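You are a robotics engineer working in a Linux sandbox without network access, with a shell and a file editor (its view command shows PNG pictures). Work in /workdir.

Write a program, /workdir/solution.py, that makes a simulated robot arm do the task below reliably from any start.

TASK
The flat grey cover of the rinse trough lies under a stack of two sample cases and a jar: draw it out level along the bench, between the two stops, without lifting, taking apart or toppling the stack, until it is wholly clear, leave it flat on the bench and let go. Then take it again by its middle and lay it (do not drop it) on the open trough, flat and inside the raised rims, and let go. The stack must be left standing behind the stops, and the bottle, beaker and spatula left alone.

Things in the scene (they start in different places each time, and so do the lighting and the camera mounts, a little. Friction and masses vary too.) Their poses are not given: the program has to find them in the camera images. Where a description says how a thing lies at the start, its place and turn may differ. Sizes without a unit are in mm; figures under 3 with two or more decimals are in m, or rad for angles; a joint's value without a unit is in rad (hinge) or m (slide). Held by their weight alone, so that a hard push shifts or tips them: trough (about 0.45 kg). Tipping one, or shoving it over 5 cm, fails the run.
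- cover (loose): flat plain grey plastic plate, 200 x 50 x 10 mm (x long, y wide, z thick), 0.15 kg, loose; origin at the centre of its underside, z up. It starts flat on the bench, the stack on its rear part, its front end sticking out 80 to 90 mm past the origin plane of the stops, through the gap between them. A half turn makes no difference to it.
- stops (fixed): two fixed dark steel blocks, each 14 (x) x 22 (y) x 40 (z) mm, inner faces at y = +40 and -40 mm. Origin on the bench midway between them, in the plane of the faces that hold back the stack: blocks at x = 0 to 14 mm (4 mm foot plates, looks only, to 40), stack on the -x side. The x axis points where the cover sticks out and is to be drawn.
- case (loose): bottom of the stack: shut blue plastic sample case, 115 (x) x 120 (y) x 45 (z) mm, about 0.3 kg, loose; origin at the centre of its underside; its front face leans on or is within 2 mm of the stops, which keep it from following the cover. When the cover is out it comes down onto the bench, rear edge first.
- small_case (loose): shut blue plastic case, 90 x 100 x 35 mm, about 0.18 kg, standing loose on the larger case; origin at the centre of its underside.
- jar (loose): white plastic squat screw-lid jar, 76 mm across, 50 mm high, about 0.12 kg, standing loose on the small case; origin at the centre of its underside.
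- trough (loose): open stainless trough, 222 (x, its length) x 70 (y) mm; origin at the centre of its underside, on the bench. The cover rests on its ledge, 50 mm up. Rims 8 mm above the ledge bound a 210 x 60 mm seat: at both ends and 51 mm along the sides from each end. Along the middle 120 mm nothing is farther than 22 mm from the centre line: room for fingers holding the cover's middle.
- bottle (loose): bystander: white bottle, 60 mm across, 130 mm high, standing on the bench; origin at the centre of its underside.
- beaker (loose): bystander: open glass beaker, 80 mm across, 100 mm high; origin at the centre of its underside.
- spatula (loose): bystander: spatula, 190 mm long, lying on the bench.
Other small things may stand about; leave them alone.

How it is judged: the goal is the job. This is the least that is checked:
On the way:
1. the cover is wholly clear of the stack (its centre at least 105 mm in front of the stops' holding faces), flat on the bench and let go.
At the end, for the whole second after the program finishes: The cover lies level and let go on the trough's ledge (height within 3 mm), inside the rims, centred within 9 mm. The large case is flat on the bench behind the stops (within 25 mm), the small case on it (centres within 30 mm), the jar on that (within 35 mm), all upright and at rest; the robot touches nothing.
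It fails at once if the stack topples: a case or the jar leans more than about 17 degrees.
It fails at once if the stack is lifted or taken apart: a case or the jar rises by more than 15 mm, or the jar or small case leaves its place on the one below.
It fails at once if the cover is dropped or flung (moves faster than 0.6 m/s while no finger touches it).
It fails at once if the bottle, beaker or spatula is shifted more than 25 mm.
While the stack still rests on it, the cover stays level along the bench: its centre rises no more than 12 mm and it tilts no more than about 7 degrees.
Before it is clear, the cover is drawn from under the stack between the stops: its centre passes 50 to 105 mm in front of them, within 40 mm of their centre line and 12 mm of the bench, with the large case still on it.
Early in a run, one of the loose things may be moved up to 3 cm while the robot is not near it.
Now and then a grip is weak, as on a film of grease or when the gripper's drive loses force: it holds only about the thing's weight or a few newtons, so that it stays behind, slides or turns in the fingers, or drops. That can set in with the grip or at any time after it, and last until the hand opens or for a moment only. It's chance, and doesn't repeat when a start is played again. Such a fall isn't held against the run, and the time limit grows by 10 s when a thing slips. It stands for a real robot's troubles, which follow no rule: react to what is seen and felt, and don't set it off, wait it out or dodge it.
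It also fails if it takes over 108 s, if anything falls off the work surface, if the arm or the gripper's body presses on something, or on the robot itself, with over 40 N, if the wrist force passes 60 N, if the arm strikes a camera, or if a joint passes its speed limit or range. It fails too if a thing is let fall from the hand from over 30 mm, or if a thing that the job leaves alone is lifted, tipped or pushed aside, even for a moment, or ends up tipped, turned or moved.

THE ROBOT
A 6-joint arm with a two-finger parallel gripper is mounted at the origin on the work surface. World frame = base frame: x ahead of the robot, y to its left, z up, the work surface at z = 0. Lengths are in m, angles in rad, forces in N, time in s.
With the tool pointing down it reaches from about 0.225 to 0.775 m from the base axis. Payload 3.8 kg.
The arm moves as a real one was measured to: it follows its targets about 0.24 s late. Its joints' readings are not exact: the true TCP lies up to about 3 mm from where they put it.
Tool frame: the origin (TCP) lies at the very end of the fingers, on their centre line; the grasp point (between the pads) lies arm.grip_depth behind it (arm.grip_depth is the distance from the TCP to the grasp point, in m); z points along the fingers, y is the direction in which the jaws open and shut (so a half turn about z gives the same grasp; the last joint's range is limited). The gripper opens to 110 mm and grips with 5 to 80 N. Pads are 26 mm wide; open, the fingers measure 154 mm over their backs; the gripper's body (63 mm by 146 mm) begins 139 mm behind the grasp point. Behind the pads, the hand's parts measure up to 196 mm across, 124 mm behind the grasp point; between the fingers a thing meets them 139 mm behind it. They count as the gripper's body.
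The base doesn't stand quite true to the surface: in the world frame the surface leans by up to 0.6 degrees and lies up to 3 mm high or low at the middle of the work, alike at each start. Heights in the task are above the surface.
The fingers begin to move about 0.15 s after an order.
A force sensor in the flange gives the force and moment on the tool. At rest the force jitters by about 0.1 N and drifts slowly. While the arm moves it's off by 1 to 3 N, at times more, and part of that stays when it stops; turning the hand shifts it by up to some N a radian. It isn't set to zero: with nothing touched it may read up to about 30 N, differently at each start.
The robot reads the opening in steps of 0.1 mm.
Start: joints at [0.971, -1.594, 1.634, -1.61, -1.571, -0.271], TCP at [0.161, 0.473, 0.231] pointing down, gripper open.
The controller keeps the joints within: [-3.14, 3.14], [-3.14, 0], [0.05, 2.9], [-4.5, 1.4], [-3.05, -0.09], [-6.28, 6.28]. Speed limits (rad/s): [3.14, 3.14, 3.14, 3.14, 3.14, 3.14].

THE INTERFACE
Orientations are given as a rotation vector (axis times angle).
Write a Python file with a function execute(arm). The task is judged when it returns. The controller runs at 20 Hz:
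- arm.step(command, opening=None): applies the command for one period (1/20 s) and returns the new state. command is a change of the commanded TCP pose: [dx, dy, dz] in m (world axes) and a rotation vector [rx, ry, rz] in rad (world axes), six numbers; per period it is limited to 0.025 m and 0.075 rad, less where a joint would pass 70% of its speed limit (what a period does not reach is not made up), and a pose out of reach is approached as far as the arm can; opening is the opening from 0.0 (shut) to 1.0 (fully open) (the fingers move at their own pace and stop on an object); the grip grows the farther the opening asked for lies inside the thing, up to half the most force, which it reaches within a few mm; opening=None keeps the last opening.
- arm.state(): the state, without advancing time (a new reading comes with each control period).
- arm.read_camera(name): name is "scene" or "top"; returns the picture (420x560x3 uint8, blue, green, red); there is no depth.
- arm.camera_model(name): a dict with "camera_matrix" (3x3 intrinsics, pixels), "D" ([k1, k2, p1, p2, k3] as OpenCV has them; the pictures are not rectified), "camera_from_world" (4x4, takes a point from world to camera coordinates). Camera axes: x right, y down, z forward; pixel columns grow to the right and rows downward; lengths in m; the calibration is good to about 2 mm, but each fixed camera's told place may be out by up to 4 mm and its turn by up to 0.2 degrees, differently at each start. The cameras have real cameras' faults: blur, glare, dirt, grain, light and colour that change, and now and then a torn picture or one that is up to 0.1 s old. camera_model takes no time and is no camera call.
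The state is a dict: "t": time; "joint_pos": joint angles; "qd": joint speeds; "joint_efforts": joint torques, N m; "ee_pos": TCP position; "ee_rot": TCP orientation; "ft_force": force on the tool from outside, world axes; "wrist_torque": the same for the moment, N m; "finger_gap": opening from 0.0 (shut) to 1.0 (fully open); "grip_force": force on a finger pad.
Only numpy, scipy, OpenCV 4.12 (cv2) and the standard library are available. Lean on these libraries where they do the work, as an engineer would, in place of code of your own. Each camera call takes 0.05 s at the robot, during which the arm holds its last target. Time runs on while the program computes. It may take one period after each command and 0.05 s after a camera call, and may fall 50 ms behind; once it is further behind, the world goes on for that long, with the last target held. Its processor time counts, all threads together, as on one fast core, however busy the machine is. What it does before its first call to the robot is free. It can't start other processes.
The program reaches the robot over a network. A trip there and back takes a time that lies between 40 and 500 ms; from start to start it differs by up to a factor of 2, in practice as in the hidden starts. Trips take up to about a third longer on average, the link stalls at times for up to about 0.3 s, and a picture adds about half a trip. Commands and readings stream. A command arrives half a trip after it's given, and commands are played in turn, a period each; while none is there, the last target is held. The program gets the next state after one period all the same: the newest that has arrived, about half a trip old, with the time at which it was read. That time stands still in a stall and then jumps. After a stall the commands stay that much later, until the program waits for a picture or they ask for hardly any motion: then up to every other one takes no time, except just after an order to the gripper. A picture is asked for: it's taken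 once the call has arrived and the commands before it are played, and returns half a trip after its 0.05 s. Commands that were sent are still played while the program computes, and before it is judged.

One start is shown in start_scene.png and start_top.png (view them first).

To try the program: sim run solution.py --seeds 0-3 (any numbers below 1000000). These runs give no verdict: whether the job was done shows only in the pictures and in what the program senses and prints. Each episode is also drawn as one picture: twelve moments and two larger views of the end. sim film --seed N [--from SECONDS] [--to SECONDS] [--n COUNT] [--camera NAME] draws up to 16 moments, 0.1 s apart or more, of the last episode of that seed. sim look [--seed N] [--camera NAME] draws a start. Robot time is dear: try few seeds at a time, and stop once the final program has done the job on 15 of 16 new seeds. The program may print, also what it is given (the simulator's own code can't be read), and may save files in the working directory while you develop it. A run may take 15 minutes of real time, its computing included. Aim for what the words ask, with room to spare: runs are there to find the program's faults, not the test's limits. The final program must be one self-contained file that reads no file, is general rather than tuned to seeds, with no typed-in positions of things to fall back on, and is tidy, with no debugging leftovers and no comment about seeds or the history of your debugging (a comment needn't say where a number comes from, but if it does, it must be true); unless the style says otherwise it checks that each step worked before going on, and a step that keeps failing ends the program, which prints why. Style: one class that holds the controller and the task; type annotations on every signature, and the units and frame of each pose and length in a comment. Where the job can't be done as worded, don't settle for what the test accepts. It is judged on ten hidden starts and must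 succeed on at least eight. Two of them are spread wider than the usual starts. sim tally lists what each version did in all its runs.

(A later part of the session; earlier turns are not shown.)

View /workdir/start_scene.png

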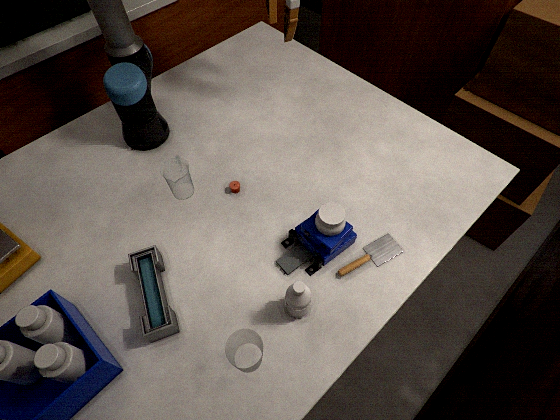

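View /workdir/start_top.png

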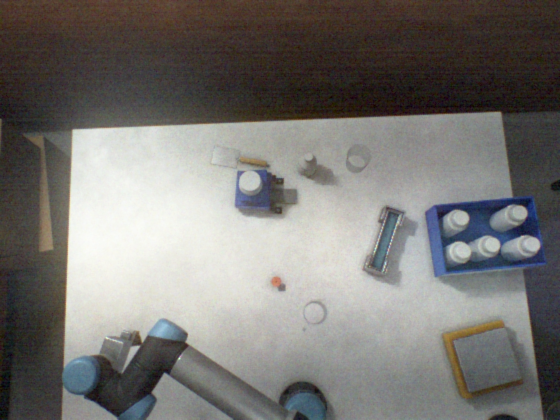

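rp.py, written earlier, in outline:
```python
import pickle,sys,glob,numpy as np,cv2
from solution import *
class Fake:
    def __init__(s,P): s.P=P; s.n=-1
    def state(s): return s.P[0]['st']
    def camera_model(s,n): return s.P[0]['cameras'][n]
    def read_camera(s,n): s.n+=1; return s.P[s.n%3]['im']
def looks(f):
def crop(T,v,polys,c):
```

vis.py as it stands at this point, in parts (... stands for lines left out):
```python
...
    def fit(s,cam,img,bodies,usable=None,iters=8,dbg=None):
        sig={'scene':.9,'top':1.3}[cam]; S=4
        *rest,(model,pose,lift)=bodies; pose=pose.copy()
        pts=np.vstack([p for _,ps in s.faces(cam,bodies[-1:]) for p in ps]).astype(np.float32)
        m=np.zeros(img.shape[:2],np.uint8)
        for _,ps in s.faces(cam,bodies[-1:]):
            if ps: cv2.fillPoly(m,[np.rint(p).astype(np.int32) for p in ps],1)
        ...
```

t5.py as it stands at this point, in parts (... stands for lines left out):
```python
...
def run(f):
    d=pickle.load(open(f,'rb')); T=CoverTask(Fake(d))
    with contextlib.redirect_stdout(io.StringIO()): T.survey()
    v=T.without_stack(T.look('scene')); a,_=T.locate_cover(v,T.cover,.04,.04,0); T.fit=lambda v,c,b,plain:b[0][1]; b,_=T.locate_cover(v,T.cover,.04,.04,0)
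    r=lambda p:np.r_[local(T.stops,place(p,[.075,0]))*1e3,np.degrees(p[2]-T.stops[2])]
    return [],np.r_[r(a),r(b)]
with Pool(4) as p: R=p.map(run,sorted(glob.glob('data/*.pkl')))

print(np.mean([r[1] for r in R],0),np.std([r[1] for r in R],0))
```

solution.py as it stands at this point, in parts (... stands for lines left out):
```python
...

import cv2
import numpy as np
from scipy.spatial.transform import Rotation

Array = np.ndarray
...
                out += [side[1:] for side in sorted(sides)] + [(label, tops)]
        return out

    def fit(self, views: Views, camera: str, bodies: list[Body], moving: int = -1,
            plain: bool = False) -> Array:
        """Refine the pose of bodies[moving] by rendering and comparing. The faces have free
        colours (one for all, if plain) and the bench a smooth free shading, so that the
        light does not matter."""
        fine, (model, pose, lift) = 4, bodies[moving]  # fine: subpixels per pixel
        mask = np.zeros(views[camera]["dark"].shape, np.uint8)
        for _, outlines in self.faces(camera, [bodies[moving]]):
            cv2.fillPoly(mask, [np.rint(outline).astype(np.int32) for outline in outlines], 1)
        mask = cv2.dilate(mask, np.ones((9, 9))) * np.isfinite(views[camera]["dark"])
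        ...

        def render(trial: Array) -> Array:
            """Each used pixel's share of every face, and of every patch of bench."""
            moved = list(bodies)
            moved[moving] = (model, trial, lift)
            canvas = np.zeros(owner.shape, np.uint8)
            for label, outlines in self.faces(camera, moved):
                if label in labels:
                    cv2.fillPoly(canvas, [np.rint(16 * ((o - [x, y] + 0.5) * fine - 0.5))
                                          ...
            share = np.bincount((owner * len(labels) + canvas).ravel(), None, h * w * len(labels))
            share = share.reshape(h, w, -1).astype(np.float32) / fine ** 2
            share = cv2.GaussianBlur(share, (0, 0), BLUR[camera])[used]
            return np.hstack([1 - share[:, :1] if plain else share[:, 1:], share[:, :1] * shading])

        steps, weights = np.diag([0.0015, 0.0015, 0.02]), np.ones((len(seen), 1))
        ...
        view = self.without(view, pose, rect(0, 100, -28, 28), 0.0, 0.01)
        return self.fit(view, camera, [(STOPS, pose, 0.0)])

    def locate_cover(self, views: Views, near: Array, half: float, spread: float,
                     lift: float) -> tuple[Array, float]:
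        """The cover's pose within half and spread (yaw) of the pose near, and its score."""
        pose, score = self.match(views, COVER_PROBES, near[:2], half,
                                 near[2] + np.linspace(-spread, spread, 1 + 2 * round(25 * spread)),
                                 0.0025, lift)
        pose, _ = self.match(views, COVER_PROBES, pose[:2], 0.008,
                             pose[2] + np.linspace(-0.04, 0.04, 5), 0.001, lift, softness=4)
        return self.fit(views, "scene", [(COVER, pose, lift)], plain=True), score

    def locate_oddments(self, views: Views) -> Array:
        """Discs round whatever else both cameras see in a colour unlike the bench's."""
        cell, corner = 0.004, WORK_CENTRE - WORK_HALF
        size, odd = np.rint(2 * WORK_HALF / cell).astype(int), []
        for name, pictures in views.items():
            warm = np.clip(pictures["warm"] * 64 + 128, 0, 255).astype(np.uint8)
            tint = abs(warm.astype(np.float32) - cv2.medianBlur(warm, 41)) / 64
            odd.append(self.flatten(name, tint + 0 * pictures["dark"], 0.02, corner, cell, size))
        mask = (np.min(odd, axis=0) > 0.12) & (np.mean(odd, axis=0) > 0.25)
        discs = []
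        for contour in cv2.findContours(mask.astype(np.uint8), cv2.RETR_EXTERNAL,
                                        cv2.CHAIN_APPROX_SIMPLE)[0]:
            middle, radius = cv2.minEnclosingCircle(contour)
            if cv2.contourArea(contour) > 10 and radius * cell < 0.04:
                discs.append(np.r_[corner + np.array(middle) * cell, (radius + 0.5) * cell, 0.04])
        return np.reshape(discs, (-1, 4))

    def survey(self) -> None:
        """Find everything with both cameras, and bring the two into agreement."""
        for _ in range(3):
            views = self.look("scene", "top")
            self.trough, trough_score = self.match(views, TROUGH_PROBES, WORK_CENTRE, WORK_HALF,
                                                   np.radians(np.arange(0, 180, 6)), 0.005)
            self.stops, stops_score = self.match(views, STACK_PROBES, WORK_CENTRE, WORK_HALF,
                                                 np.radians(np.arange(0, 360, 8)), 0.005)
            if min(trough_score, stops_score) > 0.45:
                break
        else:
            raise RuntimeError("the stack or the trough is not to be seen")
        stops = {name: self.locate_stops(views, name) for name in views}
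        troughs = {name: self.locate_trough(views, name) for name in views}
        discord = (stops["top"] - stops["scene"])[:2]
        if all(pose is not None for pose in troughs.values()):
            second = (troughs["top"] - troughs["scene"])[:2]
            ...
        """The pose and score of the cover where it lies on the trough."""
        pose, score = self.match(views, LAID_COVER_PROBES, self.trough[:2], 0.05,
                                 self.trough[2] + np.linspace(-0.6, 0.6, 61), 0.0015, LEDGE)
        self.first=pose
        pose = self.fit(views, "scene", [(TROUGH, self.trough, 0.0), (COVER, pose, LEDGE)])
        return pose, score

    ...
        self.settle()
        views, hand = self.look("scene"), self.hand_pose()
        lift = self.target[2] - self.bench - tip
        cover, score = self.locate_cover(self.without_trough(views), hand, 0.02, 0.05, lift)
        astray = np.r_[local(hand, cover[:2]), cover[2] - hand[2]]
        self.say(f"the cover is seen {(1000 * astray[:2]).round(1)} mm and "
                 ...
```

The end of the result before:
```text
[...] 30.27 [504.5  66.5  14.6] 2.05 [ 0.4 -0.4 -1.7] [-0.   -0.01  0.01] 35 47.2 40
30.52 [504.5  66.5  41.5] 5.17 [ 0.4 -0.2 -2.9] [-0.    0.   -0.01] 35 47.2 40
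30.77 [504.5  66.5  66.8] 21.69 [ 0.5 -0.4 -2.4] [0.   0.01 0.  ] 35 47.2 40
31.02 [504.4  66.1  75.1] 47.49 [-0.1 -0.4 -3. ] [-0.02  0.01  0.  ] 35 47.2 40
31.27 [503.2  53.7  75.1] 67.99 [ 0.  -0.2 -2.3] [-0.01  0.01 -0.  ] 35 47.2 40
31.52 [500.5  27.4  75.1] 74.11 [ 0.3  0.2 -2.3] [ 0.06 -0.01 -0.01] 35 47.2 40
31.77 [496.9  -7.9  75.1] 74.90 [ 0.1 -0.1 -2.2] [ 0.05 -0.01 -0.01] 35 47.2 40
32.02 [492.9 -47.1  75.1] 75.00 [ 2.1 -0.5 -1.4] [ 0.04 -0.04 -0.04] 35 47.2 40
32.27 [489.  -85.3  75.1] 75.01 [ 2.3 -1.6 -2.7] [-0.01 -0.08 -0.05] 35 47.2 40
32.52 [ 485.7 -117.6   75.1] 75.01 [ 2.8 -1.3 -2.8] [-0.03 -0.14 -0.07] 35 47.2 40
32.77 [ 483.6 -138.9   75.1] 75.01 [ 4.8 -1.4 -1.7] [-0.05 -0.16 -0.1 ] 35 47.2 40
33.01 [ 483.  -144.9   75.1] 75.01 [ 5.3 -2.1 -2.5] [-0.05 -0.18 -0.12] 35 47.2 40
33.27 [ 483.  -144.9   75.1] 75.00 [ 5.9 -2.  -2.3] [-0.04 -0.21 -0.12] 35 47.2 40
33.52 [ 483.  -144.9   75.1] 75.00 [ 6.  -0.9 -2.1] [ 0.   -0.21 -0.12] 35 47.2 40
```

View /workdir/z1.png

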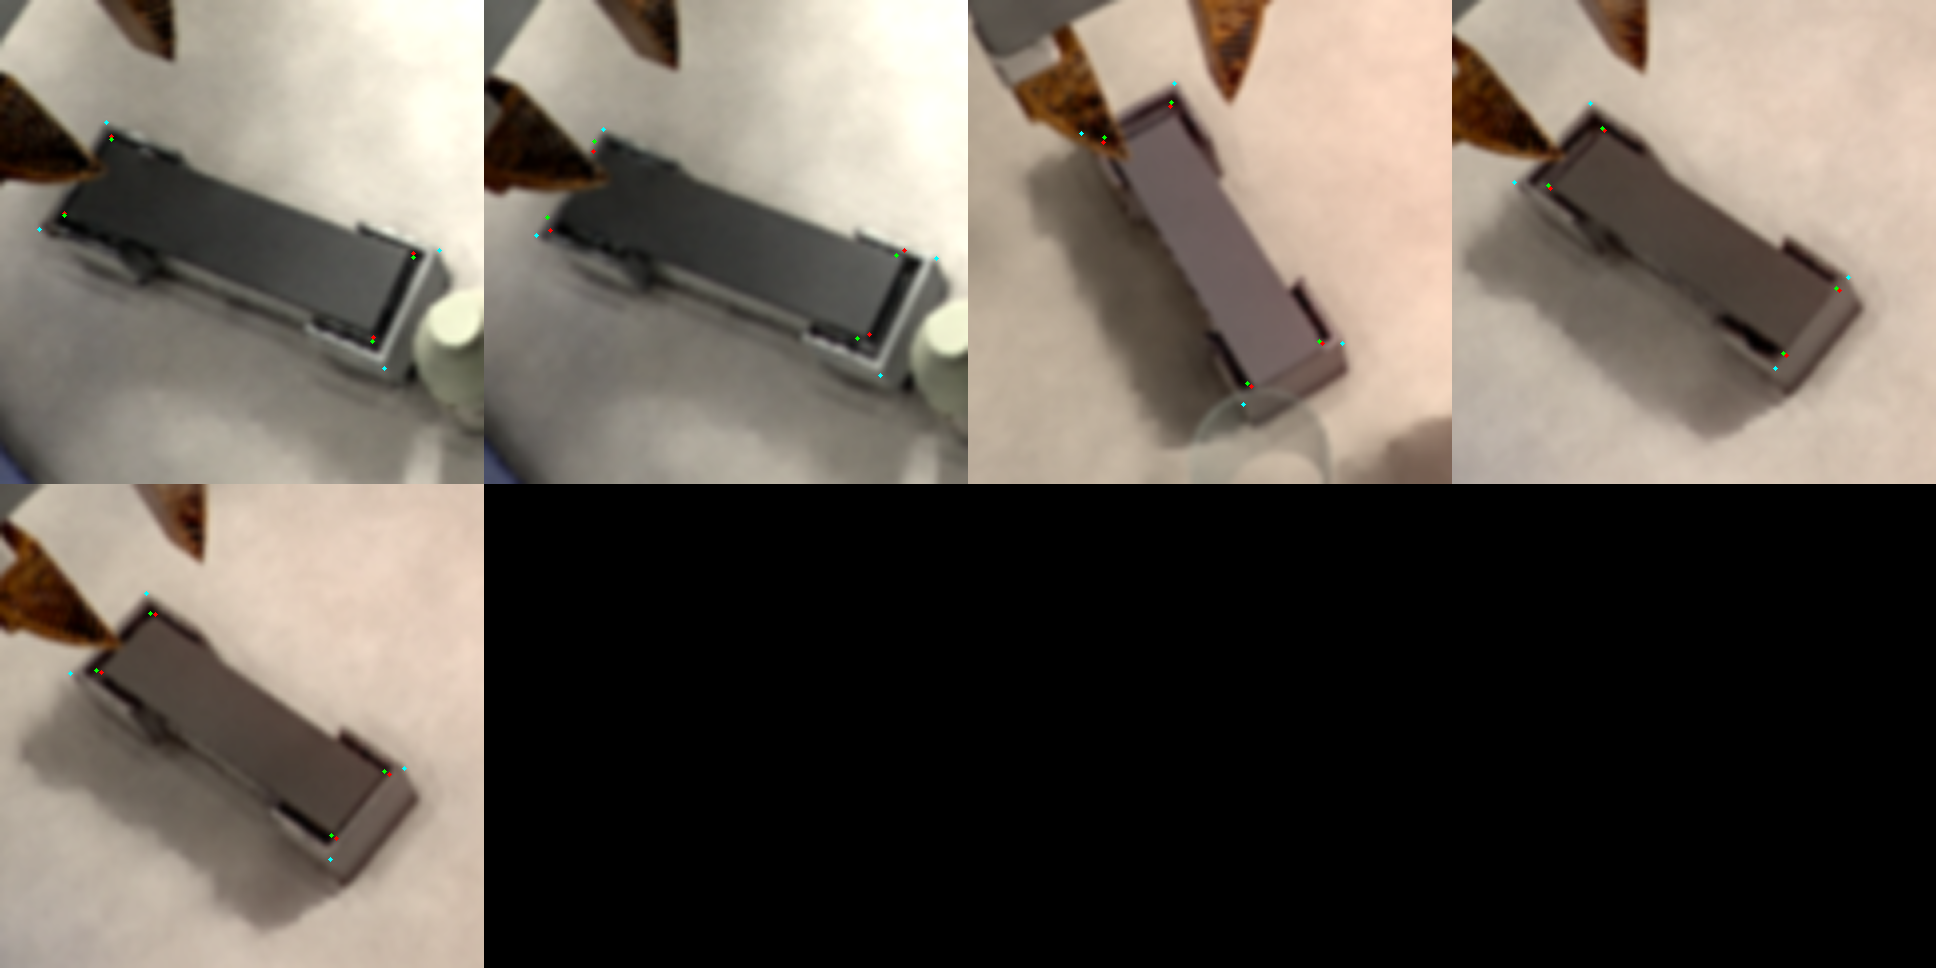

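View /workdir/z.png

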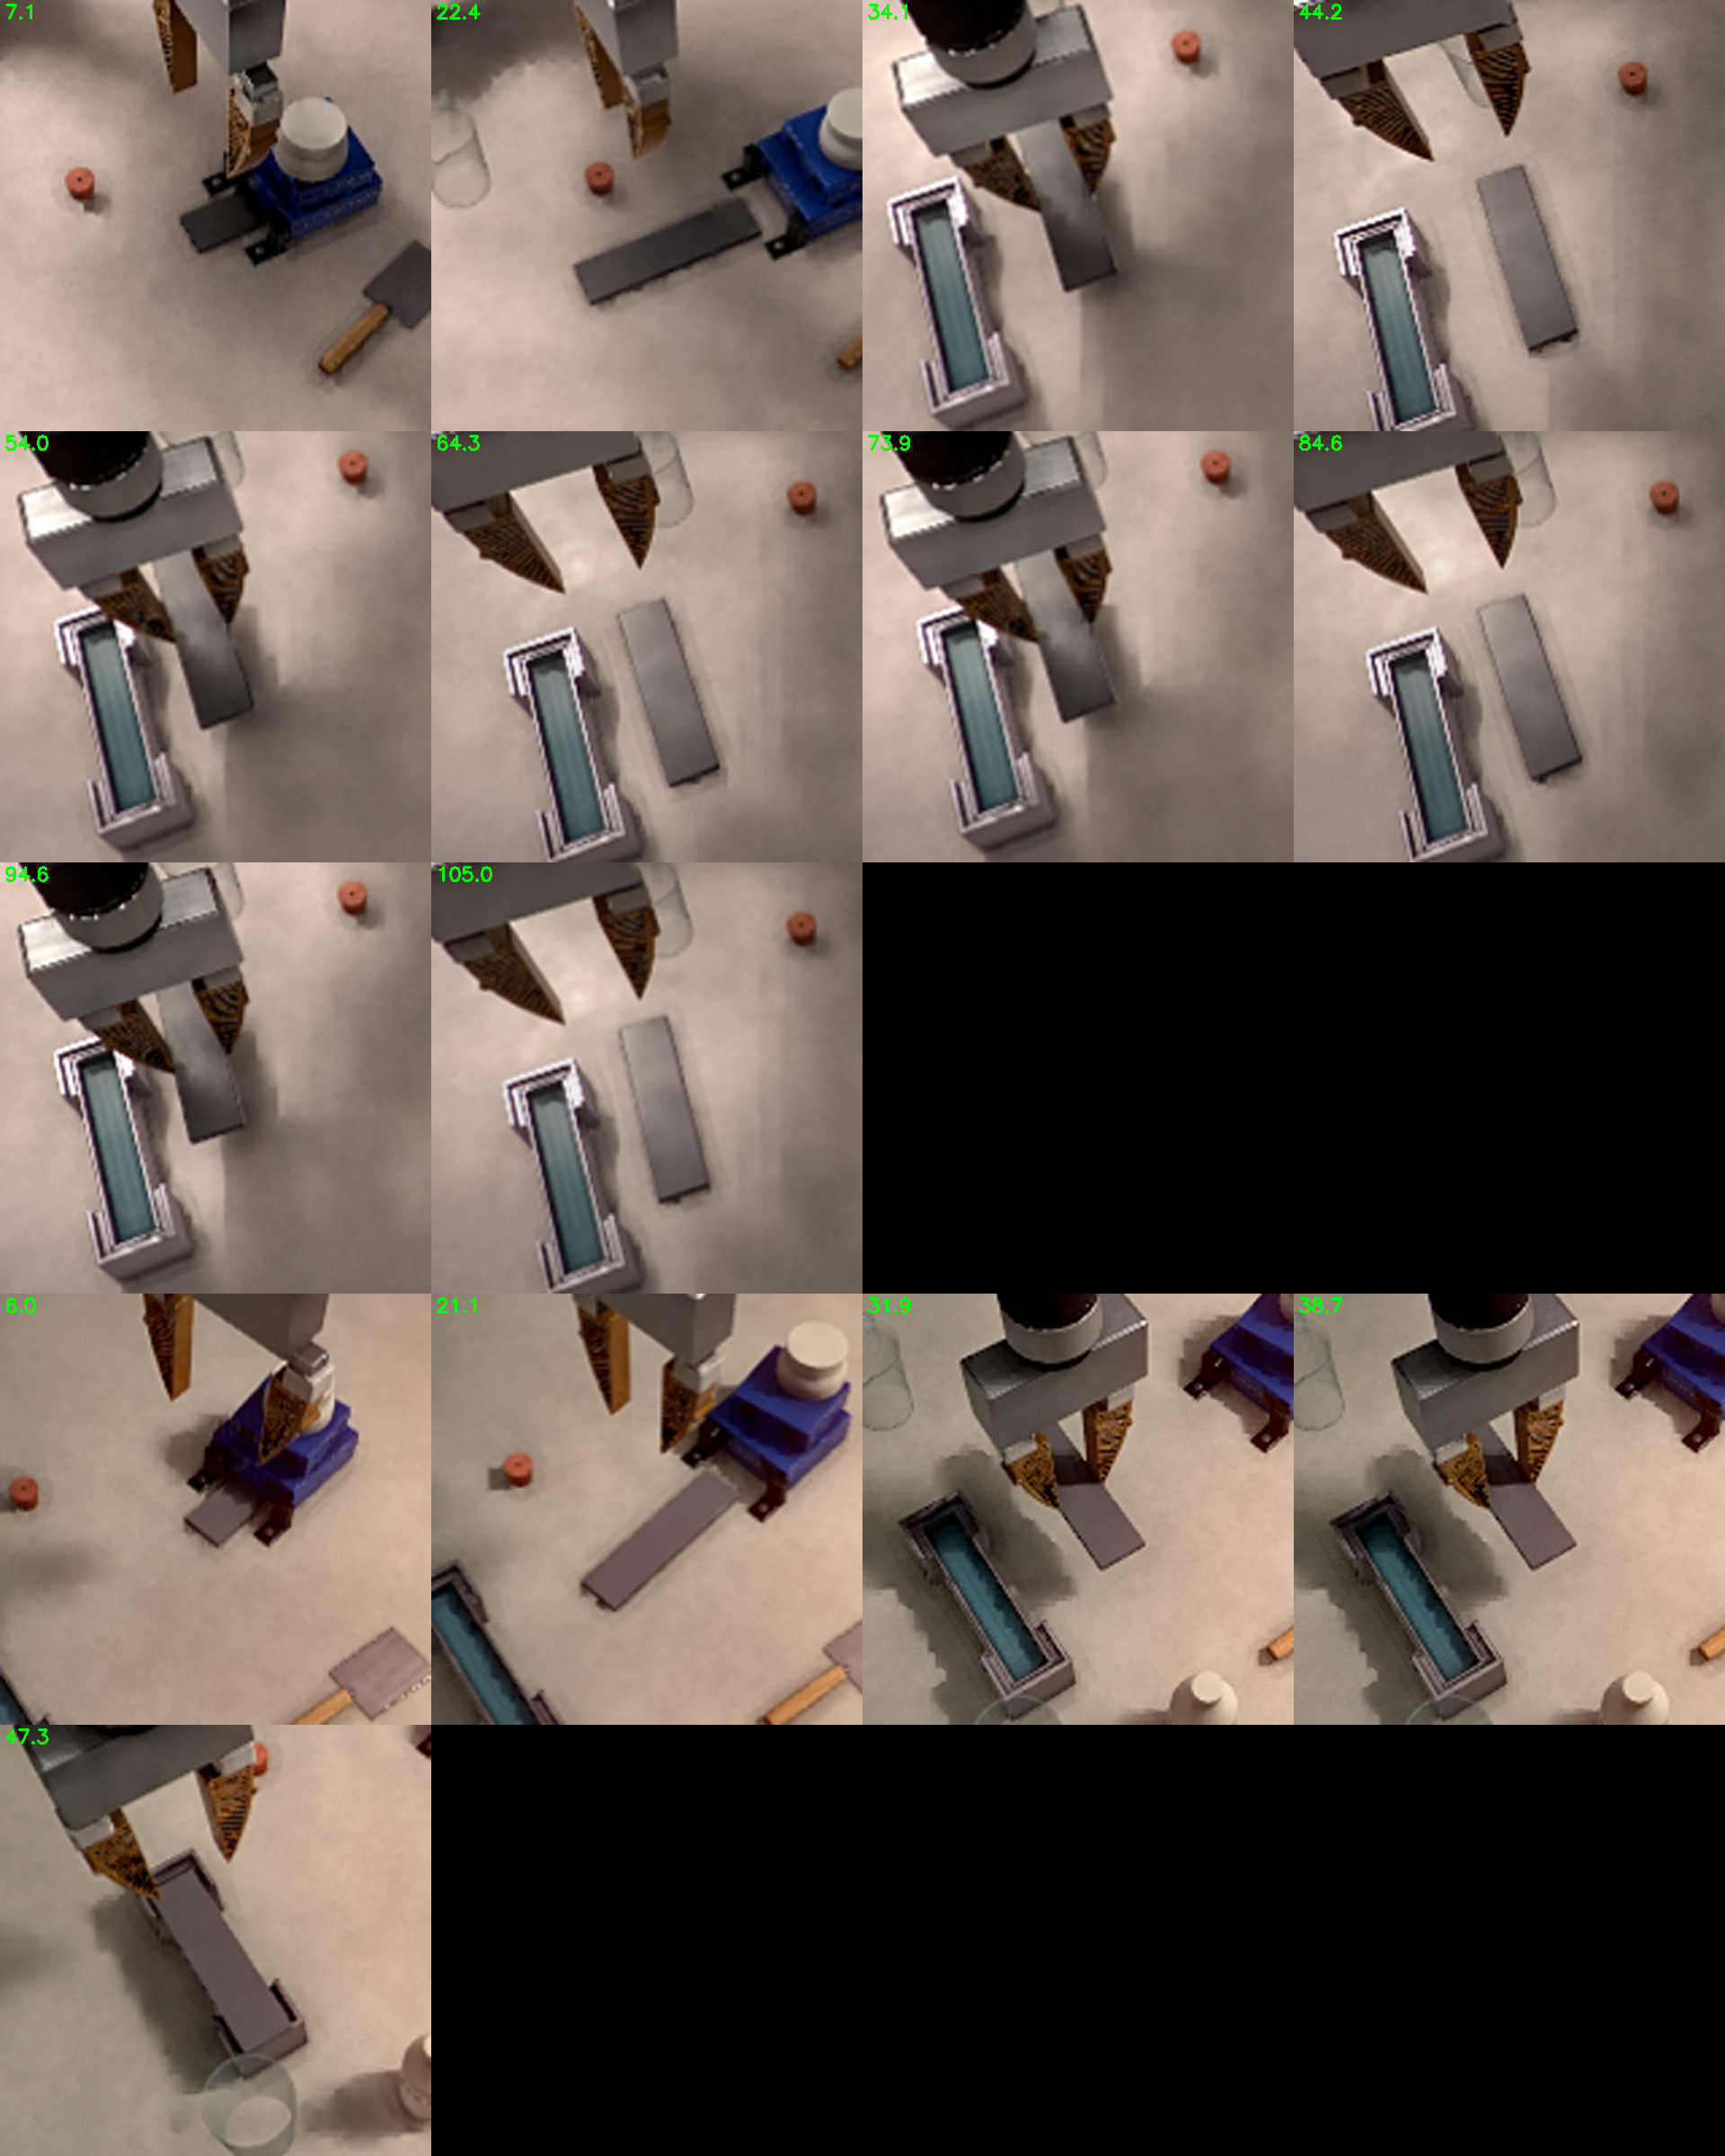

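```bash
cd /workdir; python3 - <<'E'
exec(open('ed.py').read())
rep('''    def fit(self, views: Views, camera: str, bodies: list[Body], moving: int = -1,
            plain: bool = False) -> Array:
        """Refine the pose of bodies[moving] by rendering and comparing. The faces have free
        colours (one for all, if plain) and the bench a smooth free shading, so that the
        light does not matter."""
        fine, (model, pose, lift) = 4, bodies[moving]  # fine: subpixels per pixel
''','''    def fit(self, views: Views, camera: str, bodies: list[Body]) -> Array:
        """Refine the pose of the last of bodies by rendering and comparing. Every face has a
        free colour and the bench a smooth free shading, so that the light does not matter."""
        fine, (model, pose, lift) = 4, bodies[-1]  # fine: subpixels per pixel
''')
rep("[bodies[moving]]","bodies[-1:]")
rep('''            moved = list(bodies)
            moved[moving] = (model, trial, lift)
''','')
rep("self.faces(camera, moved)","self.faces(camera, bodies[:-1] + [(model, trial, lift)])")
rep("1 - share[:, :1] if plain else share[:, 1:]","share[:, 1:]")
rep("        self.first=pose\n","")
rep("from scipy.spatial","from scipy.optimize import least_squares\nfrom scipy.spatial")
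between("    def locate_cover(","    def locate_oddments",'''    def locate_cover(self, views: Views, near: Array, half: float, spread: float,
                     lift: float) -> tuple[Array, float]:
        """The cover's pose within half and spread (yaw) of the pose near, and its score."""
        yaws = near[2] + np.linspace(-spread, spread, 1 + 2 * round(25 * spread))
        pose, score = self.match(views, COVER_PROBES, near[:2], half, yaws, 0.0025, lift)
        for reach in (0.008, 0.005):
            pose = self.trace_cover(views["scene"], pose, lift, reach, near[2], spread)
        return pose, score

    def trace_cover(self, pictures: dict[str, Array], pose: Array, lift: float, reach: float,
                    yaw: float, spread: float) -> Array:
        """Fit the cover to the steepest brightening within reach of its silhouette, its yaw
        known beforehand to be within about spread of yaw."""
        bright = pictures["image"].mean(axis=2) + 0 * pictures["dark"]
        offsets, rows = np.arange(-reach, reach + 1e-6, 0.0005), []
        outline = COVER[0][0][0]
        for a, b in zip(outline, np.roll(outline, -1, axis=0)):
            length = np.hypot(*(b - a))
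            normal = np.array([b[1] - a[1], a[0] - b[0]]) / length
            facing = normal @ (local(pose, self.eye("scene")) - a) > 0  # then its foot shows
            for point in np.linspace(a, b, round(length / 0.005) + 1)[1:-1]:
                across = place(pose, point + offsets[:, None] * normal)
                pixels = self.project("scene", across, lift + (0.0 if facing else 0.01))
                profile = cv2.remap(bright, pixels[None].astype(np.float32), None, cv2.INTER_LINEAR)
                slope = np.gradient(cv2.GaussianBlur(profile, (0, 0), 2.5)[0])
                peak = np.argmax(slope)
                if np.isfinite(slope).all() and slope[peak] > 0 and 0 < peak < len(slope) - 1:
                    rows.append(np.r_[across[peak], normal, normal @ a, slope[peak]])
        if len(rows) < 8:
            return pose
        rows = np.array(rows)
        weights = np.minimum(rows[:, 5] / np.median(rows[:, 5]), 1.5) ** 0.5

        def errors(trial: Array) -> Array:
            """Distances in mm of the edge points from the outline, and weak ties to the guess."""
            apart = (local(trial, rows[:, :2]) * rows[:, 2:4]).sum(axis=1) - rows[:, 4]
            return np.r_[1000 * weights * apart, 30 * (trial - pose)[:2],
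                         np.full(16, 0.5 * (trial[2] - yaw) / (spread + 0.002))]

        return least_squares(errors, pose, loss="soft_l1", f_scale=0.7, x_scale=[1, 1, 10]).x

''')
rep("hand, 0.02, 0.05, lift)","hand, 0.025, 0.0, lift)")
save()
E
sed -i 's/T.fit=lambda v,c,b,plain:b\[0\]\[1\]/T.trace_cover=lambda v,p,*a:p/' t5.py; OMP_NUM_THREADS=1 python3 t5.py
cat > rp2.py <<'E'
from rp import *
I=[]; C=COVER[0][0][0]
for f in sys.argv[1:]:
    for T,v in looks(f):
        tr=T.locate_trough(v,'scene')
        if tr is None: continue
        hand=T.hand_pose(); z=T.target[2]-T.bench
        if T.gap()<.055:
            lift=z-.001; p,s=T.locate_cover(T.without_trough(v),hand,.025,0,lift); print(f,round(T.state['t'],1),'held',(local(hand,p[:2])*1e3).round(1),(p[:2]*1e3).round(1),round(s,2))
        else:
            lift=0; big=T.drawn()>.1; p,s=T.locate_cover(T.without_trough(T.without_stack(v)),T.cover,.15 if big else .09,1.57 if big else .06,0); print(f,round(T.state['t'],1),'bench',(local(T.stops,p[:2])*1e3).round(1),(p[:2]*1e3).round(1),round(np.degrees(nearest_yaw(p[2]-hand[2],0)),1),round(s,2))
        I.append(cv2.resize(crop(T,v,[(p,C,lift+.01,(0,255,0)),(p,C,lift,(0,0,255))],p),None,fx=.8,fy=.8,interpolation=cv2.INTER_AREA))
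save(I,6)
E
python3 rp2.py logs/*.pkl
python3 - <<'E'
import pickle,glob,cv2,numpy as np
d=pickle.load(open(sorted(glob.glob('data/*.pkl'))[11],'rb'))
cv2.imwrite('z1.png',np.hstack([cv2.resize(np.mean(d['img'][n],0)[y:y+100,x:x+100].astype(np.uint8),None,fx=8,fy=8,interpolation=cv2.INTER_CUBIC) for n,x,y in(('scene',130,120),('top',270,270))]))
E
```

View /workdir/z.png

View /workdir/z1.png

```text
[60.90122101 -1.08746908 -0.18996879 67.32797474  1.1729577  -0.70028175] [3.20969869 2.98413448 0.87880691 3.46638171 2.80964067 1.69273834]
logs/1799223623.25.pkl 8.2 bench [-16.9   0.5] [581.4 207.4] -0.7 0.39
logs/1799223623.25.pkl 24.6 bench [132.1  -0. ] [617.3  62.8] -0.3 0.78
logs/1799223623.25.pkl 37.1 held [-6.2 -2.4] [ 558.6 -135.8] 0.46
logs/1799223623.25.pkl 55.5 held [24.  -4.2] [ 507.  -190.3] 0.39
logs/1799223623.25.pkl 65.3 bench [ 354.1 -166.9] [ 509.7 -193.3] 2.7 0.96
logs/1799223623.25.pkl 76.2 held [-0.5 -3. ] [ 492.9 -197. ] 0.45
logs/1799223623.25.pkl 94.6 held [29.  -2.6] [ 502.5 -192.8] 0.39
logs/1799223623.25.pkl 99.2 bench [ 355.7 -165.5] [ 511.6 -194.6] -6.0 0.95
logs/1799223806.30.pkl 6.0 bench [-21.1   1.5] [553.  275.9] -1.2 0.35
logs/1799223806.30.pkl 21.1 bench [132.8  -0.3] [560.2 122.2] 0.3 0.84
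logs/1799223806.30.pkl 31.9 held [-7.3 -2.6] [537.7  12.6] 0.45
logs/1799223806.30.pkl 38.7 held [-7.2 -2.7] [537.8  12.5] 0.45
logs/1799223817.80.pkl 7.1 bench [-11.    1.3] [618.1 198.8] -2.7 0.44
logs/1799223817.80.pkl 22.3 bench [141.4   1.3] [582.9  50.5] 0.1 0.84
logs/1799223817.80.pkl 33.4 held [-7.6  0.3] [ 511.4 -122.8] 0.47
logs/1799223817.80.pkl 40.1 held [-7.5  0.4] [ 511.3 -122.9] 0.47
logs/1799223817.80.pkl 55.6 held [ 2.2 -1.2] [ 463.  -133.5] 0.45
logs/1799223847.67.pkl 7.1 bench [-12.4  -3.4] [536.3 211. ] -0.5 0.41
logs/1799223847.67.pkl 22.4 bench [136.9  -1.6] [502.   65.7] -1.7 1.0
logs/1799223847.67.pkl 34.1 held [-5.8 -2.2] [ 476.8 -145.1] 0.4
logs/1799223847.67.pkl 44.2 bench [348.3  25.9] [ 477.6 -146.1] 0.4 0.9
logs/1799223847.67.pkl 54.0 held [-0.4 -1.4] [ 472.6 -174.4] 0.43
logs/1799223847.67.pkl 64.3 bench [378.3  29.3] [ 473.7 -176. ] 0.5 0.72
logs/1799223847.67.pkl 73.9 held [-7.  -1.5] [ 466.4 -172.6] 0.37
logs/1799223847.67.pkl 84.6 bench [377.9  23.4] [ 468.1 -174.1] 1.3 0.7
logs/1799223847.67.pkl 94.6 held [-17.9  -4.9] [ 455.6 -172. ] 0.3
logs/1799223847.67.pkl 105.0 bench [376.1  12.9] [ 458.3 -169.9] -2.7 0.7
```

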